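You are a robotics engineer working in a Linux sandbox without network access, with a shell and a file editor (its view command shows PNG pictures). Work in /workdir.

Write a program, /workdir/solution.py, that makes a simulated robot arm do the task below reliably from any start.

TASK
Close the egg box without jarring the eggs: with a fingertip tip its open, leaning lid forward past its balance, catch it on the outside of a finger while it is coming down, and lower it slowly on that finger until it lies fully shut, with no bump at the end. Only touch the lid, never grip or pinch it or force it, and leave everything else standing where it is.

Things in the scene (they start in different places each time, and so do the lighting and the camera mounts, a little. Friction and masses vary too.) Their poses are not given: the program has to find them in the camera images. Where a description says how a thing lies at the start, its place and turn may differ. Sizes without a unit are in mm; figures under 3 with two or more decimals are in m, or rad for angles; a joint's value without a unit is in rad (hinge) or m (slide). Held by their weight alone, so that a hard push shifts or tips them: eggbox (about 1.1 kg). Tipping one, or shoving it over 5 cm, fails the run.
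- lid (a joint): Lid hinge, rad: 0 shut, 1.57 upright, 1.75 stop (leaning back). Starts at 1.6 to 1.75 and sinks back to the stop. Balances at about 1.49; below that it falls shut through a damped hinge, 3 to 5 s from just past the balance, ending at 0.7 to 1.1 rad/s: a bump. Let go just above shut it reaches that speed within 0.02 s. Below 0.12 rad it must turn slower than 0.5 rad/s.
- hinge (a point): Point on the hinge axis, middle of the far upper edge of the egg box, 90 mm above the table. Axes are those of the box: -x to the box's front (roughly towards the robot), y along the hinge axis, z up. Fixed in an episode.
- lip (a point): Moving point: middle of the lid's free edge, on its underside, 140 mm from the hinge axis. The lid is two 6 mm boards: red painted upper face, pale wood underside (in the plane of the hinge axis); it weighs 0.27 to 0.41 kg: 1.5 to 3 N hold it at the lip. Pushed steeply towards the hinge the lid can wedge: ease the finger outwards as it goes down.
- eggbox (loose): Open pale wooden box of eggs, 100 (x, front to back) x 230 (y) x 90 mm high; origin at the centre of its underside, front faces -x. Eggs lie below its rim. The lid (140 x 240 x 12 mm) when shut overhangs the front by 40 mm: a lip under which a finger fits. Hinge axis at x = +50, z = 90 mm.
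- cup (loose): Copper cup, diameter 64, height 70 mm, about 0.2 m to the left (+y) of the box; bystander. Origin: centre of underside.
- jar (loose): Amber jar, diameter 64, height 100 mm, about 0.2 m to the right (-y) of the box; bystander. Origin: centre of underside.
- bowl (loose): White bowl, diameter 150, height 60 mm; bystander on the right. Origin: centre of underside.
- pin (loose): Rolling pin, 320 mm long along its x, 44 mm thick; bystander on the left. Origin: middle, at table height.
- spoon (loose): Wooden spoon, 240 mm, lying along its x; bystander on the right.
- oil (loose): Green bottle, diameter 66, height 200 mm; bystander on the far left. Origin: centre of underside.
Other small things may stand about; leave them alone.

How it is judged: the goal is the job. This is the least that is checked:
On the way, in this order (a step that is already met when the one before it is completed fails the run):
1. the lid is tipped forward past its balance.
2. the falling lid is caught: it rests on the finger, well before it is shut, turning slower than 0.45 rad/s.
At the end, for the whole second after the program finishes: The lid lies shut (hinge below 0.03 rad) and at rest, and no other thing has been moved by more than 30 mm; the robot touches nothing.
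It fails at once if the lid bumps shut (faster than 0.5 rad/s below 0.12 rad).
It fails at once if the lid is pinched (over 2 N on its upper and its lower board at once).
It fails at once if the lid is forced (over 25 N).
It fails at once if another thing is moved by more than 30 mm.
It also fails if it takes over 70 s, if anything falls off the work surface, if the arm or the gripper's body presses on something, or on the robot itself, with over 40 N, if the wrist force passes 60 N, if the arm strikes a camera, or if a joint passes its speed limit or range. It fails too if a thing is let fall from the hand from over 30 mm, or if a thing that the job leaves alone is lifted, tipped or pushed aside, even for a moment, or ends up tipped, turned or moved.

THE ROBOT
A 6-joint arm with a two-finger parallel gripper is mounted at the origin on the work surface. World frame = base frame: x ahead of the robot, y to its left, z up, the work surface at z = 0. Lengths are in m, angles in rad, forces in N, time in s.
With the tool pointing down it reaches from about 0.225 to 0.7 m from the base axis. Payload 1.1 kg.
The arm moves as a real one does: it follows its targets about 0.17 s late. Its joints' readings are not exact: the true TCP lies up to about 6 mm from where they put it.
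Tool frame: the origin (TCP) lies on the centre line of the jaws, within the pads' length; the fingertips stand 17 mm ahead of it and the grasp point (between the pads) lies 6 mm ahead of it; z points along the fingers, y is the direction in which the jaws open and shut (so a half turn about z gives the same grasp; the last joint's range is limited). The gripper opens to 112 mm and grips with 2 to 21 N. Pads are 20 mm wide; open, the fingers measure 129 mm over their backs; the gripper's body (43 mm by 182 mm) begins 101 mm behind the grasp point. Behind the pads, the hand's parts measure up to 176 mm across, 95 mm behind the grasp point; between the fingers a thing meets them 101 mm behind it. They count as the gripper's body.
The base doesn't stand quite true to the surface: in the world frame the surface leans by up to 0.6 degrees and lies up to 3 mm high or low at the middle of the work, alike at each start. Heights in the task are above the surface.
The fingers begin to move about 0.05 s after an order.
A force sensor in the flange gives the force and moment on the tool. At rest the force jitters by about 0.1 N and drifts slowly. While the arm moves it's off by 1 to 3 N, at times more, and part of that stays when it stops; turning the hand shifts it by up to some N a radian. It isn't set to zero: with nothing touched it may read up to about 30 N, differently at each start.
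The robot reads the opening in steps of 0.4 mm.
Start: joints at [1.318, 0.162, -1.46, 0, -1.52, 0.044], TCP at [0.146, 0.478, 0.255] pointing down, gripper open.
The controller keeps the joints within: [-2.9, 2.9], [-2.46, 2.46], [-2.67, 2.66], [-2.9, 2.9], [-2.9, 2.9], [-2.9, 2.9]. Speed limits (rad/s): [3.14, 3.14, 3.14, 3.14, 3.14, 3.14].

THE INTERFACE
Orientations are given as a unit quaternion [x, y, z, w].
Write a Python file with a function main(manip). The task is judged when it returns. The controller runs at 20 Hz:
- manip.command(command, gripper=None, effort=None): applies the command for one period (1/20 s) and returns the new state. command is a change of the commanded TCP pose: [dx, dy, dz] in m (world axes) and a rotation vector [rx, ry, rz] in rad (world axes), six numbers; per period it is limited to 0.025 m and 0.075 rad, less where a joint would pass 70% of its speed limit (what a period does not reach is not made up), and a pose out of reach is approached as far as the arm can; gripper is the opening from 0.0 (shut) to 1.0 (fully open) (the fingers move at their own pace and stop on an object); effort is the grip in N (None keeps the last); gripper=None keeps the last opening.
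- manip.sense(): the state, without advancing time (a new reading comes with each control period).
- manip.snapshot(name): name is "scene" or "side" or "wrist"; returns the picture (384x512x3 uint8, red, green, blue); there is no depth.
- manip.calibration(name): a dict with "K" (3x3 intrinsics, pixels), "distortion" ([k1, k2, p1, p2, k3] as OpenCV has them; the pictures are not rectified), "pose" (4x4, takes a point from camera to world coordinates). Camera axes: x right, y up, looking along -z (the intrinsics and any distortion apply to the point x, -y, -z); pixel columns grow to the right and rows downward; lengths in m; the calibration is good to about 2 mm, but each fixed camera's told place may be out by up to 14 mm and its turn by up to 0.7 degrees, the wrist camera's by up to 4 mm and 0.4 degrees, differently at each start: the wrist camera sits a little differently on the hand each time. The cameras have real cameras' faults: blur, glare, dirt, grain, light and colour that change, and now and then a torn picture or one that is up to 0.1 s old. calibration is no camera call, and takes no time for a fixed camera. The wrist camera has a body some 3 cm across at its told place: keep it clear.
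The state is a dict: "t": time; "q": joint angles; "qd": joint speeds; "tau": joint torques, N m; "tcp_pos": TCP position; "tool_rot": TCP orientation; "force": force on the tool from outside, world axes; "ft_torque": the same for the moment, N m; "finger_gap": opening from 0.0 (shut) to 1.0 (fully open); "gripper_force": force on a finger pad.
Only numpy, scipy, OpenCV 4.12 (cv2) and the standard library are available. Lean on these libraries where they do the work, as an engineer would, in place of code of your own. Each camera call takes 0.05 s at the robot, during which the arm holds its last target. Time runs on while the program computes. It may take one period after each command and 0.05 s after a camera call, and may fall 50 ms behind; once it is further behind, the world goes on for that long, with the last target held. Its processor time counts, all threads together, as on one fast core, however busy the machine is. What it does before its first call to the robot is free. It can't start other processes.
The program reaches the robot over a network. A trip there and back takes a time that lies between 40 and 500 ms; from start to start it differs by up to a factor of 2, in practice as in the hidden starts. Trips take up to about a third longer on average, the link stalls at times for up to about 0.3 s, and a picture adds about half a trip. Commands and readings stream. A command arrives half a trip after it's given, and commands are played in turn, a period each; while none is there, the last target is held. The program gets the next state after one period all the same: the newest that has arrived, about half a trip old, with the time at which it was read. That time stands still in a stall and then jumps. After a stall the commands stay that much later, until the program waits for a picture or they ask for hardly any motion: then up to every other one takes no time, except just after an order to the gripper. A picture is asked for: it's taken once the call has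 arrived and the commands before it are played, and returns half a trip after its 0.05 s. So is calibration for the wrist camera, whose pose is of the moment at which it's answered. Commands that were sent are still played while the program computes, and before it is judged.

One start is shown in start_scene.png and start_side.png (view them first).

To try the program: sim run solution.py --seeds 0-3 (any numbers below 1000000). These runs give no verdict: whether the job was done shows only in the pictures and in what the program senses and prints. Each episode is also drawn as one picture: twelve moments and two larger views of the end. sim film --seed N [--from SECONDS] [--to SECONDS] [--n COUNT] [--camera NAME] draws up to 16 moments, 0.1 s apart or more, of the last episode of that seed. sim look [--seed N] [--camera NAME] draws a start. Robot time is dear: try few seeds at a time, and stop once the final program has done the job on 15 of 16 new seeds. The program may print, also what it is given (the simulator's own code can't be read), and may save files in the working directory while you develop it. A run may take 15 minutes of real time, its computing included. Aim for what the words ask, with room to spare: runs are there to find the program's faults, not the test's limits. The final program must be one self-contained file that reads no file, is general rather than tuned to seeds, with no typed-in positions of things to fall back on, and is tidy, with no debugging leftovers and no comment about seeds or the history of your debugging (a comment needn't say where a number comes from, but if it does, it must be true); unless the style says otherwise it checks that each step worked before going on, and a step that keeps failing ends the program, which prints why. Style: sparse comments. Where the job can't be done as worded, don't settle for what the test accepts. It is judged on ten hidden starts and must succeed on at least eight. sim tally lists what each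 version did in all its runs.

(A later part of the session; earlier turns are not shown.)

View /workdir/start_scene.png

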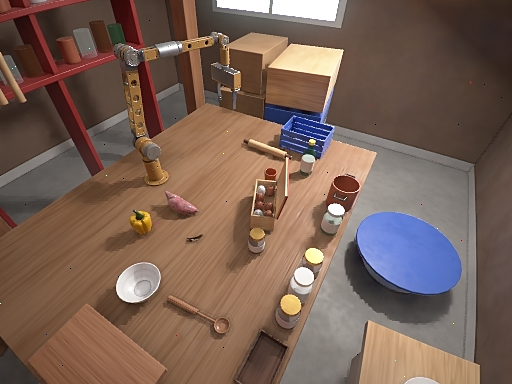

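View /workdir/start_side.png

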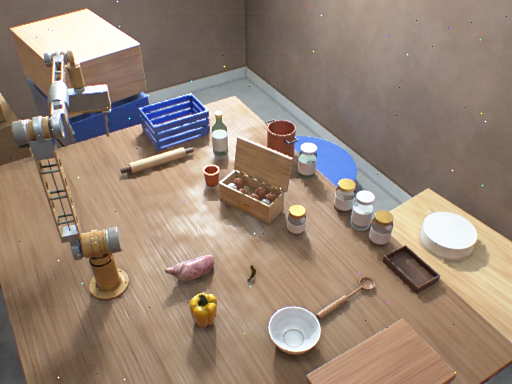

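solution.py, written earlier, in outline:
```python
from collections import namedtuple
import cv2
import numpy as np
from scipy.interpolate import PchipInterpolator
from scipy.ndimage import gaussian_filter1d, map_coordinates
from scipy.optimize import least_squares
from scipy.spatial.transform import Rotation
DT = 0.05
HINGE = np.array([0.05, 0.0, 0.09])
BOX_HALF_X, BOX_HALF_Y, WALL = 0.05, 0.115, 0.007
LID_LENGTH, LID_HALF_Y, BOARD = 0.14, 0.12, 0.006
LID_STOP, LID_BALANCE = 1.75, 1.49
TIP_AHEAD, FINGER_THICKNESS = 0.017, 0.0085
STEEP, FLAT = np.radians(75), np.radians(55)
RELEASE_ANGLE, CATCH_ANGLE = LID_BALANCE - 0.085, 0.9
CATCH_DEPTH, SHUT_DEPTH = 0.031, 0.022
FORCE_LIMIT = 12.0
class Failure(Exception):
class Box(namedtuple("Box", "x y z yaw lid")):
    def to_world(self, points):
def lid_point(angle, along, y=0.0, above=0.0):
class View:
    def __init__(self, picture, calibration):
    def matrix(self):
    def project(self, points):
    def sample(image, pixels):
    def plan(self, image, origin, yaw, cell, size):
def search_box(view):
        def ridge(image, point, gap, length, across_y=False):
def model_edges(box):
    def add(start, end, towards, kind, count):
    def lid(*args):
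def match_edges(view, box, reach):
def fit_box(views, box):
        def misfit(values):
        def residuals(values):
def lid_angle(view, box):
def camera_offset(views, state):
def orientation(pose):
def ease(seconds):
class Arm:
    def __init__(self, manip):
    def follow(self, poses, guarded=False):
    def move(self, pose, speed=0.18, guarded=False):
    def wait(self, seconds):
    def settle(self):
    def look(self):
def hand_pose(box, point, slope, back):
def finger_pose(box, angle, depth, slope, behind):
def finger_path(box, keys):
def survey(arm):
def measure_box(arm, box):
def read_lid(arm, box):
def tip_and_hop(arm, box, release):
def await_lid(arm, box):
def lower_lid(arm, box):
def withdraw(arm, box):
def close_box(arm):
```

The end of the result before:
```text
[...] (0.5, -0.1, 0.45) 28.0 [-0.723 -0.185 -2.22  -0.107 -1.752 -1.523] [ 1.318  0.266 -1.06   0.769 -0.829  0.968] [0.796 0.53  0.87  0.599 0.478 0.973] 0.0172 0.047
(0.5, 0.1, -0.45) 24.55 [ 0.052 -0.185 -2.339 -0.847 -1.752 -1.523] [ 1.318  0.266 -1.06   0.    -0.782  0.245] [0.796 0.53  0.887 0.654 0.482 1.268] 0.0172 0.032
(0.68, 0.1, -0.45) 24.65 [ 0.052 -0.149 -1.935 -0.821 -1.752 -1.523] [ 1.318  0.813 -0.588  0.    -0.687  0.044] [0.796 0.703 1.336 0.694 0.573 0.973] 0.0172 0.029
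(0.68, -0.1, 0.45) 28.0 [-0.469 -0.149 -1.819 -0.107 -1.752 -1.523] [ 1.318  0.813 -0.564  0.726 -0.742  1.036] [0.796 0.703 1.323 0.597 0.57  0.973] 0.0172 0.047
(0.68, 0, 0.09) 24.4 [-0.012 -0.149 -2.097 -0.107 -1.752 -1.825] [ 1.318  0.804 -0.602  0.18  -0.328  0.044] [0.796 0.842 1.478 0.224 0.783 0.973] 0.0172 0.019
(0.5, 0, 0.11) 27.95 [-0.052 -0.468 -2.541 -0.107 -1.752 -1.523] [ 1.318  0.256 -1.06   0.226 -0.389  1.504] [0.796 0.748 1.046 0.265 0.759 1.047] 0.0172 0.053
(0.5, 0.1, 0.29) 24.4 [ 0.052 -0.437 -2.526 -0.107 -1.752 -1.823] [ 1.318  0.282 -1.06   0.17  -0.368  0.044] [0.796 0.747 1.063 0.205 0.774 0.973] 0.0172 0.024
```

```bash
cd /workdir; cat > dev/tail.py <<'E'

# ---- dev wrapper
import pickle as _pk
_LOG=dict(cmd=[],shots=[],ev=[])
class _M:
    def __init__(s,m): s.m=m
    def command(s,c,**k):
        st=s.m.command(c,**k); _LOG['cmd'].append((np.array(c),st)); return st
    def sense(s): return s.m.sense()
    def snapshot(s,n): s.p=s.m.snapshot(n); return s.p
    def calibration(s,n):
        c=s.m.calibration(n); _LOG['shots'].append((s.p,c,s.m.sense())); return c
def _wrap(n):
    f=globals()[n]
    def g(*a,**k):
        i=len(_LOG['cmd']); r=f(*a,**k)
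        t=_LOG['cmd'][-1][1]['t']
        o=r[0] if n=='survey' else r
        if n in('fit_box','search_box'): o=np.hstack(r)
        o=None if o is None else np.round(np.array(o,float),4).tolist()
        _LOG['ev'].append((n,i,len(_LOG['cmd']),t,o)); print(f'{t:.1f}',n,o); return r
    globals()[n]=g
for _n in 'search_box fit_box camera_offset measure_box lid_angle tip_and_hop await_lid lower_lid withdraw'.split(): _wrap(_n)
_main=main
def main(m):
    try: _main(_M(m))
    finally:
        key=int(abs(m.calibration('scene')['pose'][0,3])*1e6); print('key',key)
        _pk.dump(_LOG,open(f'/workdir/dev/data/r_{key}.pkl','wb'))
E
cat solution.py dev/tail.py > dev/logged.py; sim run dev/logged.py --seeds 2
```

```text
seed 2: ran (32.66 s, 1.06 s of it while the program computed)
  peaks (forces smoothed over 0.04 s; joint_speed as a share of its limit): {'wrist_N': 3.89, 'joint_speed': 0.31}
  printed:
    3.4 search_box [0.7558, 0.5333, 0.0332, 0.0, -0.1571, 1.75]
    3.4 fit_box [0.5347, 0.0313, -0.0015, -0.1663, 1.7485, 0.9375]
    3.4 camera_offset -0.001
    7.1 search_box [0.7516, 0.5306, 0.0302, 0.0, -0.1571, 1.75]
    7.1 fit_box [0.5326, 0.0313, -0.0032, -0.1627, 1.7507, 1.0]
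    7.1 fit_box [0.5328, 0.0319, -0.0033, -0.1637, 1.7501, 0.9913]
    7.1 measure_box [0.5328, 0.0319, -0.0033, -0.1637, 1.7501]
    12.7 tip_and_hop None
    14.2 lid_angle [0.896, 0.3873]
    14.9 lid_angle [0.9, 0.3846]
    14.9 await_lid 1.0
    20.4 lid_angle [0.356, 0.5582]
    27.2 lower_lid None
    30.9 lid_angle [0.004, 0.3611]
    30.9 withdraw None
    The lid is shut.
    key 936540
seed 2 drawn, picture: /workdir/pics/film_10_2.png
1 run
```

View /workdir/pics/film_10_2.png

```bash
cd /workdir; sim film --seed 2 --from 11.2 --to 14.2 --n 16 --camera wrist; sim film --seed 2 --from 11.2 --to 29 --n 16 --camera scene
cat > dev/an.py <<'E'
import sys; sys.path[:0]=['/workdir']
from solution import *
import pickle
np.set_printoptions(precision=2, suppress=True, linewidth=170)
L=pickle.load(open(f'dev/data/r_{sys.argv[1]}.pkl','rb'))
ev={e[0]:e for e in L['ev']}; b=Box(*ev['measure_box'][4])
Rb=Rotation.from_euler('z',b.yaw).inv()
P=L['cmd'][0][1]['tcp_pos']+np.cumsum([c[0][:3] for c in L['cmd']],0)
def row(i):
    s=L['cmd'][i][1]; r=Rotation.from_quat(s['tool_rot']); tip=Rb.apply(s['tcp_pos']+r.apply([0,0,.017])-b[:3])-HINGE
    print(i,round(s['t'],2),'cmd',Rb.apply(P[i]-b[:3])*1000,'act',Rb.apply(s['tcp_pos']-b[:3])*1000,'tip r,a',round(np.hypot(tip[0],tip[2])*1000),round(np.arctan2(tip[2],-tip[0]),2),'F',Rb.apply(s['force']))
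e=ev['tip_and_hop']
for i in list(range(e[2]-62,e[2]-22,4))+list(range(e[2]-22,e[2]+32)): row(i)
e=ev['lower_lid']
for i in range(e[1],e[2]+40,5): row(i)
E
python3 dev/an.py 936540
```

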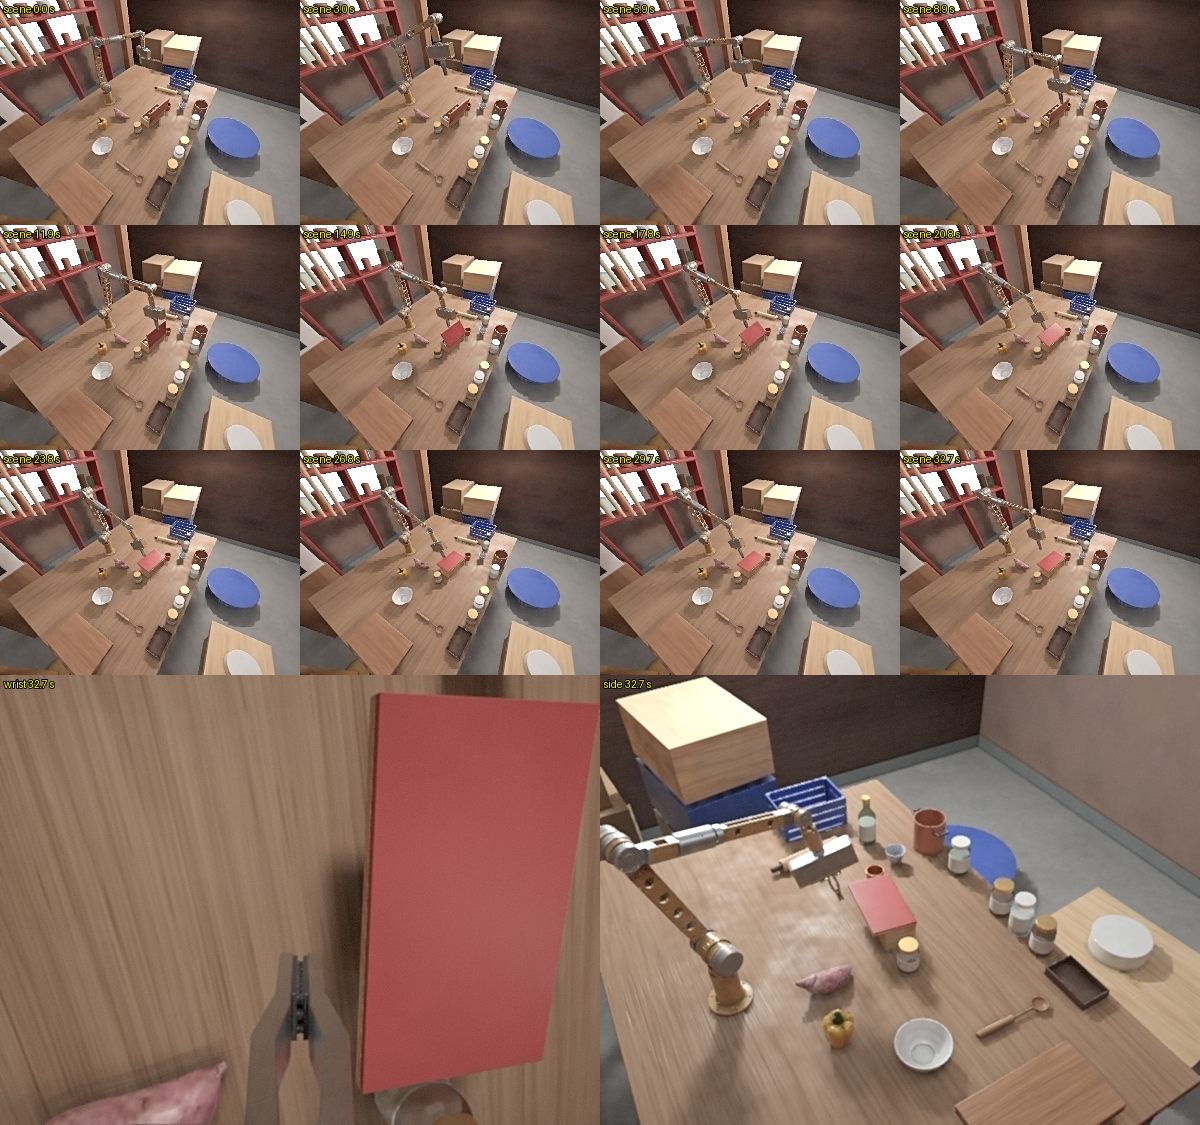

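```text
picture: /workdir/pics/part_0_2.png
picture: /workdir/pics/part_1_2.png
151 9.62 cmd [109.37  -0.01 223.93] act [106.41   1.02 238.48] tip r,a 145 2.0 F [-0.47 -1.37 -5.59]
155 9.84 cmd [109.18  -0.01 223.18] act [108.83   0.11 227.5 ] tip r,a 137 2.05 F [-0.16 -1.63 -6.03]
159 10.03 cmd [105.98  -0.01 224.38] act [109.81  -0.12 224.18] tip r,a 134 2.07 F [-0.4  -0.9  -5.29]
163 10.25 cmd [100.19  -0.01 226.33] act [108.27  -0.65 221.6 ] tip r,a 131 2.07 F [-0.13 -2.42 -6.5 ]
167 10.43 cmd [ 92.47  -0.01 228.51] act [104.47  -1.38 223.67] tip r,a 131 2.04 F [ 0.36 -1.93 -5.82]
171 10.63 cmd [ 83.51  -0.01 230.46] act [ 97.78  -0.93 227.  ] tip r,a 131 1.98 F [ 0.41 -1.25 -7.05]
175 10.85 cmd [ 74.05  -0.01 231.86] act [ 89.06  -0.54 229.66] tip r,a 131 1.91 F [ 0.85 -2.05 -6.38]
179 11.04 cmd [ 64.91  -0.01 232.6 ] act [ 80.04  -0.58 231.45] tip r,a 130 1.84 F [ 1.02 -0.99 -6.44]
183 11.25 cmd [ 56.88  -0.01 232.76] act [ 70.25  -0.62 232.72] tip r,a 129 1.76 F [-0.06 -1.22 -5.95]
187 11.44 cmd [ 50.78  -0.01 232.57] act [ 61.95  -0.65 233.23] tip r,a 128 1.7 F [ 0.26 -2.19 -5.9 ]
191 11.64 cmd [ 47.37  -0.01 232.35] act [ 54.76  -0.68 233.27] tip r,a 127 1.64 F [ 0.35 -1.21 -5.57]
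192 11.68 cmd [ 47.02  -0.01 232.32] act [ 53.76  -0.68 233.22] tip r,a 127 1.64 F [-0.15 -2.49 -5.36]
193 11.74 cmd [ 46.9   -0.01 232.31] act [ 51.86  -0.66 232.95] tip r,a 127 1.62 F [ 0.51 -0.9  -4.87]
194 11.79 cmd [ 46.    -0.01 235.68] act [ 50.61  -0.63 232.69] tip r,a 126 1.61 F [ 0.97 -1.18 -4.46]
195 11.85 cmd [ 43.89  -0.01 243.54] act [ 49.38  -0.55 232.4 ] tip r,a 126 1.6 F [ 0.73 -1.49 -5.36]
196 11.9 cmd [ 41.48  -0.01 252.55] act [ 48.53  -0.45 232.18] tip r,a 126 1.59 F [ 0.15 -1.66 -5.2 ]
197 11.94 cmd [ 39.66  -0.01 259.36] act [ 48.    -0.37 232.04] tip r,a 126 1.59 F [ 0.38 -1.88 -5.47]
198 12.0 cmd [ 35.92  -0.01 263.84] act [ 47.43  -0.23 232.4 ] tip r,a 126 1.59 F [ 1.1  -1.67 -5.94]
199 12.04 cmd [ 28.95  -0.01 267.07] act [ 46.32  -0.33 233.49] tip r,a 127 1.58 F [ 1.31 -1.43 -6.47]
200 12.08 cmd [ 21.44  -0.01 267.53] act [ 44.29  -0.66 235.34] tip r,a 129 1.56 F [ 0.36 -1.17 -7.7 ]
201 12.14 cmd [ 11.66  -0.01 264.92] act [ 42.11  -0.91 241.34] tip r,a 135 1.54 F [-0.18 -1.02 -6.98]
202 12.2 cmd [ -2.08  -0.01 259.75] act [ 40.45  -0.9  249.54] tip r,a 143 1.53 F [ 0.65 -2.25 -6.21]
203 12.23 cmd [-17.04  -0.01 252.31] act [ 38.79  -0.87 253.93] tip r,a 148 1.52 F [ 1.84 -1.73 -5.26]
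204 12.29 cmd [-30.67  -0.01 243.55] act [ 34.55  -0.43 260.75] tip r,a 155 1.5 F [ 1.08 -1.54 -6.13]
205 12.34 cmd [-40.76  -0.01 235.12] act [ 29.7   -0.12 265.5 ] tip r,a 160 1.47 F [ 1.26 -1.77 -4.54]
206 12.38 cmd [-45.45  -0.01 229.1 ] act [ 23.46  -0.01 266.77] tip r,a 162 1.43 F [ 0.16 -1.67 -4.53]
207 12.43 cmd [-46.14  -0.01 222.89] act [ 15.32   0.07 265.81] tip r,a 162 1.38 F [ 0.29 -0.46 -5.12]
208 12.5 cmd [-45.7   -0.01 213.73] act [ -2.16   0.36 260.09] tip r,a 161 1.27 F [ 1.57 -2.7  -5.51]
209 12.55 cmd [-44.59  -0.01 203.45] act [-14.33   0.67 254.03] tip r,a 159 1.19 F [ 0.01 -2.53 -5.92]
210 12.6 cmd [-43.25  -0.01 193.85] act [-25.16   1.65 247.19] tip r,a 158 1.11 F [-1.25 -2.48 -6.18]
211 12.65 cmd [-42.12  -0.01 186.76] act [-33.32   3.56 240.37] tip r,a 155 1.04 F [-1.27  0.37 -5.32]
212 12.69 cmd [-41.65  -0.01 183.99] act [-37.24   2.92 234.62] tip r,a 153 1.0 F [-0.41 -2.7  -4.88]
213 12.74 cmd [-41.65  -0.01 183.99] act [-39.98   2.88 226.85] tip r,a 148 0.95 F [-0.53 -1.01 -5.07]
214 12.78 cmd [-41.65  -0.01 183.99] act [-41.15   3.07 219.66] tip r,a 143 0.92 F [ 0.47 -0.3  -6.29]
215 12.84 cmd [-41.65  -0.01 183.99] act [-41.71   2.86 210.19] tip r,a 136 0.87 F [ 0.07 -0.29 -5.23]
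216 12.89 cmd [-41.65  -0.01 183.99] act [-41.68   2.88 202.7 ] tip r,a 130 0.84 F [-0.47 -0.8  -6.81]
217 12.95 cmd [-41.65  -0.01 183.99] act [-41.61   2.95 196.09] tip r,a 125 0.8 F [ 0.76 -1.31 -6.05]
218 12.98 cmd [-41.65  -0.01 183.99] act [-41.5    2.95 193.46] tip r,a 123 0.79 F [ 0.02 -2.   -6.33]
219 13.04 cmd [-41.65  -0.01 183.99] act [-41.3    2.7  190.33] tip r,a 121 0.77 F [ 0.38 -1.04 -6.53]
220 13.09 cmd [-41.65  -0.01 183.99] act [-41.16   2.37 188.64] tip r,a 119 0.76 F [-0.14 -1.55 -5.6 ]
221 13.14 cmd [-41.65  -0.01 183.99] act [-41.05   1.98 187.49] tip r,a 119 0.75 F [-0.58 -1.66 -5.34]
222 13.2 cmd [-41.65  -0.01 183.99] act [-40.99   1.52 186.54] tip r,a 118 0.75 F [-0.73 -1.38 -6.06]
223 13.24 cmd [-41.65  -0.01 183.99] act [-40.98   1.2  186.03] tip r,a 118 0.74 F [-0.59 -1.56 -6.02]
224 13.3 cmd [-41.65  -0.01 183.99] act [-40.98   0.81 185.48] tip r,a 117 0.74 F [-0.49 -1.01 -5.26]
225 13.34 cmd [-41.65  -0.01 183.99] act [-40.98   0.55 185.18] tip r,a 117 0.74 F [ 0.15 -1.55 -5.72]
226 13.38 cmd [-41.65  -0.01 183.99] act [-40.99   0.35 184.94] tip r,a 117 0.74 F [-0.33 -2.11 -5.68]
227 13.45 cmd [-41.65  -0.01 183.99] act [-41.01   0.09 184.65] tip r,a 117 0.73 F [-0.84 -2.09 -5.67]
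228 13.5 cmd [-41.65  -0.01 183.99] act [-41.03  -0.05 184.49] tip r,a 117 0.73 F [-0.42 -1.68 -5.43]
229 13.54 cmd [-41.65  -0.01 183.99] act [-41.03  -0.13 184.4 ] tip r,a 117 0.73 F [-1.06 -1.58 -5.44]
230 13.6 cmd [-41.65  -0.01 183.99] act [-41.05  -0.21 184.3 ] tip r,a 117 0.73 F [-0.59 -1.68 -5.57]
231 13.65 cmd [-41.65  -0.01 183.99] act [-41.06  -0.26 184.24] tip r,a 116 0.73 F [-0.06 -1.07 -5.66]
232 13.7 cmd [-41.65  -0.01 183.99] act [-41.07  -0.29 184.2 ] tip r,a 116 0.73 F [-0.01 -1.44 -6.01]
233 13.72 cmd [-41.65  -0.01 183.99] act [-41.07  -0.3  184.19] tip r,a 116 0.73 F [-0.07 -1.29 -6.16]
234 13.79 cmd [-41.65  -0.01 183.99] act [-41.08  -0.33 184.16] tip r,a 116 0.73 F [ 0.14 -1.67 -6.31]
235 13.85 cmd [-41.65  -0.01 183.99] act [-41.08  -0.33 184.15] tip r,a 116 0.73 F [ 0.02 -1.61 -5.85]
236 13.9 cmd [-41.65  -0.01 183.99] act [-41.09  -0.34 184.14] tip r,a 116 0.73 F [ 0.5  -1.11 -6.19]
237 13.94 cmd [-41.65  -0.01 183.99] act [-41.09  -0.34 184.13] tip r,a 116 0.73 F [ 0.45 -1.23 -6.3 ]
238 13.97 cmd [-41.65  -0.01 183.99] act [-41.09  -0.35 184.13] tip r,a 116 0.73 F [ 0.29 -1.25 -5.78]
239 14.03 cmd [-41.65  -0.01 183.99] act [-41.65  -0.39 183.62] tip r,a 117 0.72 F [-1.61 -1.45 -6.46]
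240 14.08 cmd [-41.65  -0.01 183.99] act [-41.66  -0.39 183.61] tip r,a 117 0.72 F [-1.92 -1.02 -5.82]
241 14.13 cmd [-41.65  -0.01 183.99] act [-41.67  -0.39 183.6 ] tip r,a 117 0.72 F [-1.62 -1.13 -5.84]
242 14.2 cmd [-41.65  -0.01 183.99] act [-41.67  -0.39 183.6 ] tip r,a 117 0.72 F [-1.69 -1.14 -5.91]
243 14.61 cmd [-41.65  -0.01 183.99] act [-41.64  -0.39 183.61] tip r,a 116 0.72 F [-1.55 -0.79 -5.4 ]
244 14.66 cmd [-41.65  -0.01 183.99] act [-41.62  -0.39 183.62] tip r,a 116 0.72 F [-1.46 -0.5  -5.47]
251 15.4 cmd [-41.67  -0.01 183.98] act [-41.56  -0.37 183.64] tip r,a 116 0.72 F [-2.04 -0.86 -5.28]
256 15.63 cmd [-42.36  -0.01 183.41] act [-41.51  -0.37 183.65] tip r,a 116 0.73 F [-2.38 -0.75 -5.14]
261 15.88 cmd [-43.93  -0.01 182.11] act [-41.65  -0.43 182.91] tip r,a 116 0.72 F [-3.82 -0.21 -3.45]
266 16.15 cmd [-46.24  -0.01 180.11] act [-43.16  -0.42 181.66] tip r,a 116 0.7 F [-1.91 -1.18 -5.04]
271 16.4 cmd [-49.14  -0.01 177.47] act [-45.44  -0.42 179.72] tip r,a 117 0.68 F [-0.21 -1.13 -6.78]
276 16.65 cmd [-52.46  -0.01 174.23] act [-48.26  -0.46 177.54] tip r,a 117 0.65 F [-0.25 -1.63 -6.59]
281 16.79 cmd [-56.05  -0.01 170.46] act [-50.05  -0.41 176.04] tip r,a 118 0.64 F [-0.35 -2.14 -7.02]
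286 17.15 cmd [-59.75  -0.01 166.23] act [-53.66  -0.31 172.53] tip r,a 118 0.6 F [-1.29 -1.27 -7.17]
291 17.4 cmd [-63.45  -0.01 161.61] act [-56.82  -0.22 169.16] tip r,a 119 0.56 F [-0.79 -1.43 -7.08]
296 17.65 cmd [-67.    -0.01 156.73] act [-60.61  -0.15 164.74] tip r,a 120 0.52 F [-0.2  -1.42 -6.33]
301 17.88 cmd [-70.32  -0.01 151.71] act [-64.03  -0.09 160.32] tip r,a 120 0.47 F [-0.71 -1.26 -6.91]
306 18.13 cmd [-73.33  -0.01 146.69] act [-67.49  -0.08 155.4 ] tip r,a 121 0.43 F [-0.51 -0.6  -6.42]
311 18.39 cmd [-75.96  -0.01 141.82] act [-70.81  -0.11 150.21] tip r,a 122 0.38 F [-0.83 -1.01 -6.68]
316 18.65 cmd [-78.19  -0.01 137.29] act [-73.78  -0.16 145.06] tip r,a 122 0.33 F [-0.25 -1.39 -6.35]
321 18.9 cmd [-80.    -0.01 133.24] act [-76.27  -0.2  140.29] tip r,a 123 0.29 F [-1.13 -0.41 -6.96]
326 19.13 cmd [-81.39  -0.01 129.87] act [-78.22  -0.22 136.18] tip r,a 123 0.26 F [-0.7  -0.75 -6.99]
331 19.38 cmd [-82.36  -0.01 127.33] act [-79.92  -0.23 132.32] tip r,a 124 0.23 F [-0.09 -1.12 -7.42]
336 19.64 cmd [-82.92  -0.01 125.8 ] act [-81.23  -0.23 129.08] tip r,a 124 0.2 F [-1.46 -0.9  -7.03]
341 19.9 cmd [-83.06  -0.01 125.4 ] act [-82.11  -0.22 126.79] tip r,a 125 0.18 F [-1.11 -0.53 -7.44]
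346 20.14 cmd [-83.06  -0.01 125.4 ] act [-82.52  -0.22 125.68] tip r,a 125 0.18 F [-1.01 -0.93 -7.39]
351 20.8 cmd [-83.08  -0.01 125.37] act [-82.58  -0.2  125.49] tip r,a 125 0.17 F [-1.35 -1.43 -7.46]
356 21.04 cmd [-83.48  -0.01 124.38] act [-82.56  -0.2  125.5 ] tip r,a 125 0.17 F [-1.5  -0.77 -7.69]
361 21.3 cmd [-84.33  -0.01 122.23] act [-82.85  -0.18 124.85] tip r,a 125 0.17 F [-1.44 -0.79 -7.63]
366 21.55 cmd [-85.46  -0.01 119.21] act [-83.58  -0.18 123.3 ] tip r,a 125 0.16 F [-0.64 -1.21 -6.91]
371 21.8 cmd [-86.7   -0.01 115.61] act [-84.64  -0.17 120.55] tip r,a 126 0.13 F [-0.69 -1.59 -6.89]
376 22.05 cmd [-87.91  -0.01 111.75] act [-85.95  -0.16 116.55] tip r,a 127 0.1 F [-0.39 -2.05 -7.27]
381 22.29 cmd [-88.98  -0.01 107.95] act [-87.11  -0.14 112.73] tip r,a 128 0.07 F [-0.95 -0.88 -6.34]
386 22.54 cmd [-89.86  -0.01 104.53] act [-88.23  -0.14 108.88] tip r,a 129 0.04 F [-0.83 -2.35 -6.95]
391 22.77 cmd [-90.51  -0.01 101.82] act [-89.09  -0.14 105.69] tip r,a 129 0.01 F [-1.29 -2.02 -6.29]
396 23.05 cmd [-91.07  -0.01  99.33] act [-89.9   -0.15 102.44] tip r,a 130 -0.01 F [-1.7  -1.38 -6.25]
401 23.29 cmd [-91.62  -0.01  96.76] act [-90.42  -0.16 100.07] tip r,a 131 -0.03 F [-1.42 -1.12 -6.07]
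406 23.53 cmd [-92.14  -0.01  94.14] act [-90.95  -0.17  97.61] tip r,a 131 -0.05 F [-0.69 -1.49 -6.47]
411 23.79 cmd [-92.61  -0.01  91.5 ] act [-91.5   -0.18  94.91] tip r,a 132 -0.07 F [-1.55 -1.52 -6.03]
416 24.04 cmd [-93.03  -0.01  88.86] act [-91.99  -0.19  92.26] tip r,a 133 -0.09 F [-1.27 -1.01 -6.81]
421 24.28 cmd [-93.4   -0.01  86.24] act [-92.43  -0.18  89.7 ] tip r,a 133 -0.11 F [-0.77 -1.87 -6.99]
426 24.55 cmd [-93.71  -0.01  83.69] act [-92.87  -0.15  86.94] tip r,a 134 -0.13 F [-0.35 -1.58 -6.5 ]
431 24.8 cmd [-93.96  -0.01  81.23] act [-93.2   -0.09  84.39] tip r,a 135 -0.15 F [-1.18 -1.86 -6.9 ]
436 25.04 cmd [-94.15  -0.01  78.88] act [-93.43  -0.05  82.03] tip r,a 135 -0.16 F [-0.99 -1.3  -7.35]
441 25.29 cmd [-94.29  -0.01  76.67] act [-93.65  -0.01  79.68] tip r,a 136 -0.18 F [-1.17 -1.19 -8.27]
446 25.55 cmd [-94.38  -0.01  74.64] act [-93.64   0.02  77.87] tip r,a 136 -0.19 F [-2.29 -2.24 -5.3 ]
451 25.79 cmd [-94.44  -0.01  72.8 ] act [-93.01   0.49  76.77] tip r,a 136 -0.2 F [-1.21 -1.76 -5.05]
456 26.05 cmd [-94.46  -0.01  71.18] act [-93.44   0.13  74.24] tip r,a 137 -0.22 F [-0.07 -1.23 -4.72]
461 26.28 cmd [-94.47  -0.01  69.81] act [-93.82  -0.1   72.2 ] tip r,a 138 -0.23 F [-1.07 -1.71 -6.  ]
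466 26.52 cmd [-94.46  -0.01  68.72] act [-93.92  -0.15  70.66] tip r,a 138 -0.24 F [-0.9  -2.16 -5.75]
471 26.8 cmd [-94.44  -0.01  67.93] act [-93.94  -0.16  69.48] tip r,a 139 -0.25 F [-1.28 -2.3  -5.01]
476 27.04 cmd [-94.44  -0.01  67.47] act [-93.94  -0.17  68.56] tip r,a 139 -0.26 F [-1.05 -2.24 -5.08]
481 27.29 cmd [-94.49  -0.01  67.35] act [-93.94  -0.17  67.88] tip r,a 139 -0.26 F [-1.1  -1.92 -4.94]
486 27.53 cmd [-96.3   -0.01  67.35] act [-93.96  -0.19  67.53] tip r,a 139 -0.26 F [-0.97 -2.69 -5.21]
491 27.8 cmd [-100.35   -0.01   67.35] act [-95.45  -0.85  66.39] tip r,a 141 -0.27 F [-0.29 -1.21 -5.15]
496 28.05 cmd [-105.78   -0.01   67.35] act [-98.97  -0.56  67.03] tip r,a 144 -0.26 F [-0.71 -1.37 -6.48]
501 28.3 cmd [-111.45   -0.01   67.35] act [-104.13   -0.2    67.44] tip r,a 149 -0.25 F [-0.62 -1.74 -5.54]
506 28.53 cmd [-116.17   -0.01   67.35] act [-109.4    -0.12   67.51] tip r,a 154 -0.24 F [-0.17 -1.67 -5.39]
511 28.78 cmd [-118.96   -0.01   67.35] act [-114.28   -0.14   67.51] tip r,a 159 -0.23 F [-0.07 -1.46 -4.65]
516 29.04 cmd [-119.83   -0.01   68.63] act [-117.74   -0.16   67.5 ] tip r,a 162 -0.23 F [-0.83 -1.68 -5.33]
```

View /workdir/pics/part_0_2.png

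```bash
cd /workdir; sim film --seed 2 --from 23.6 --to 26.6 --n 16 --camera wrist
```

View /workdir/pics/part_2_2.png

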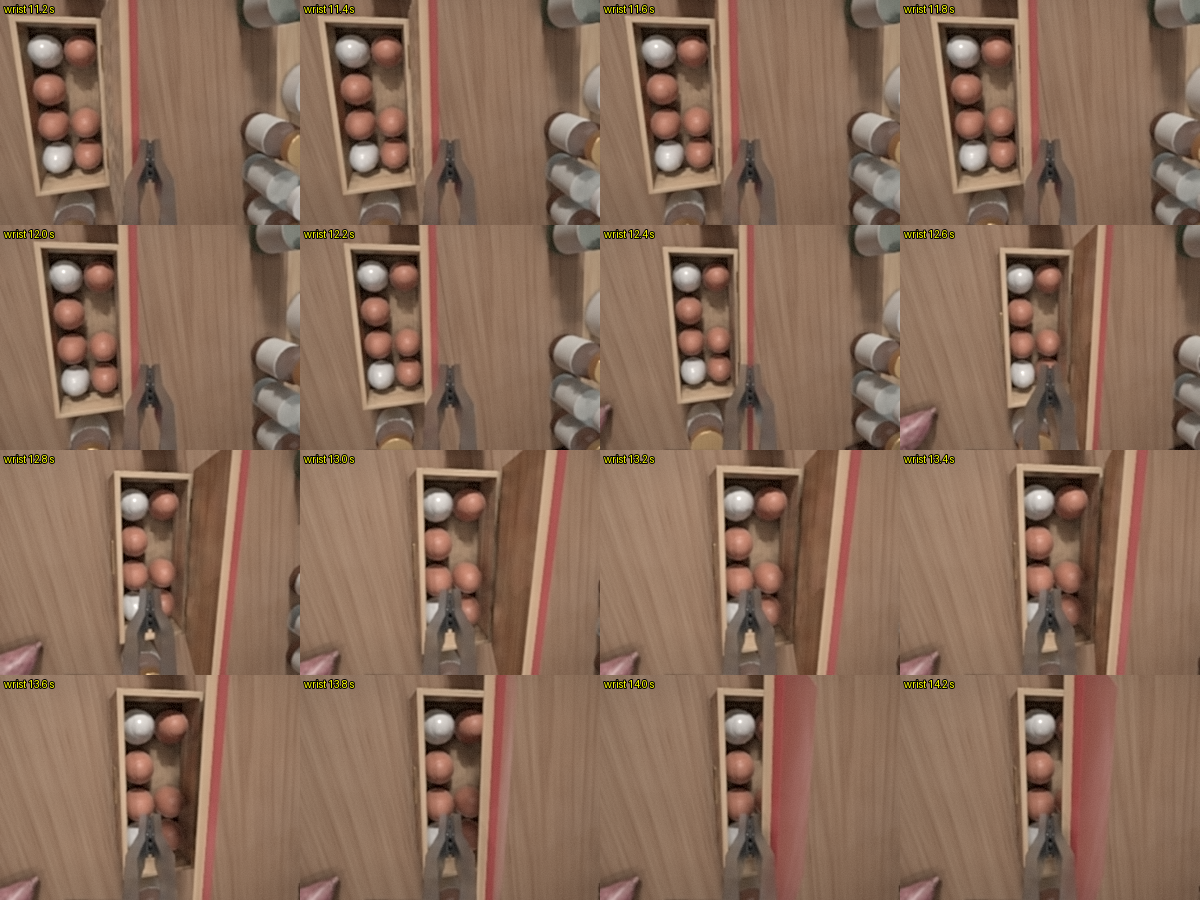

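```text
picture: /workdir/pics/part_2_2.png
```

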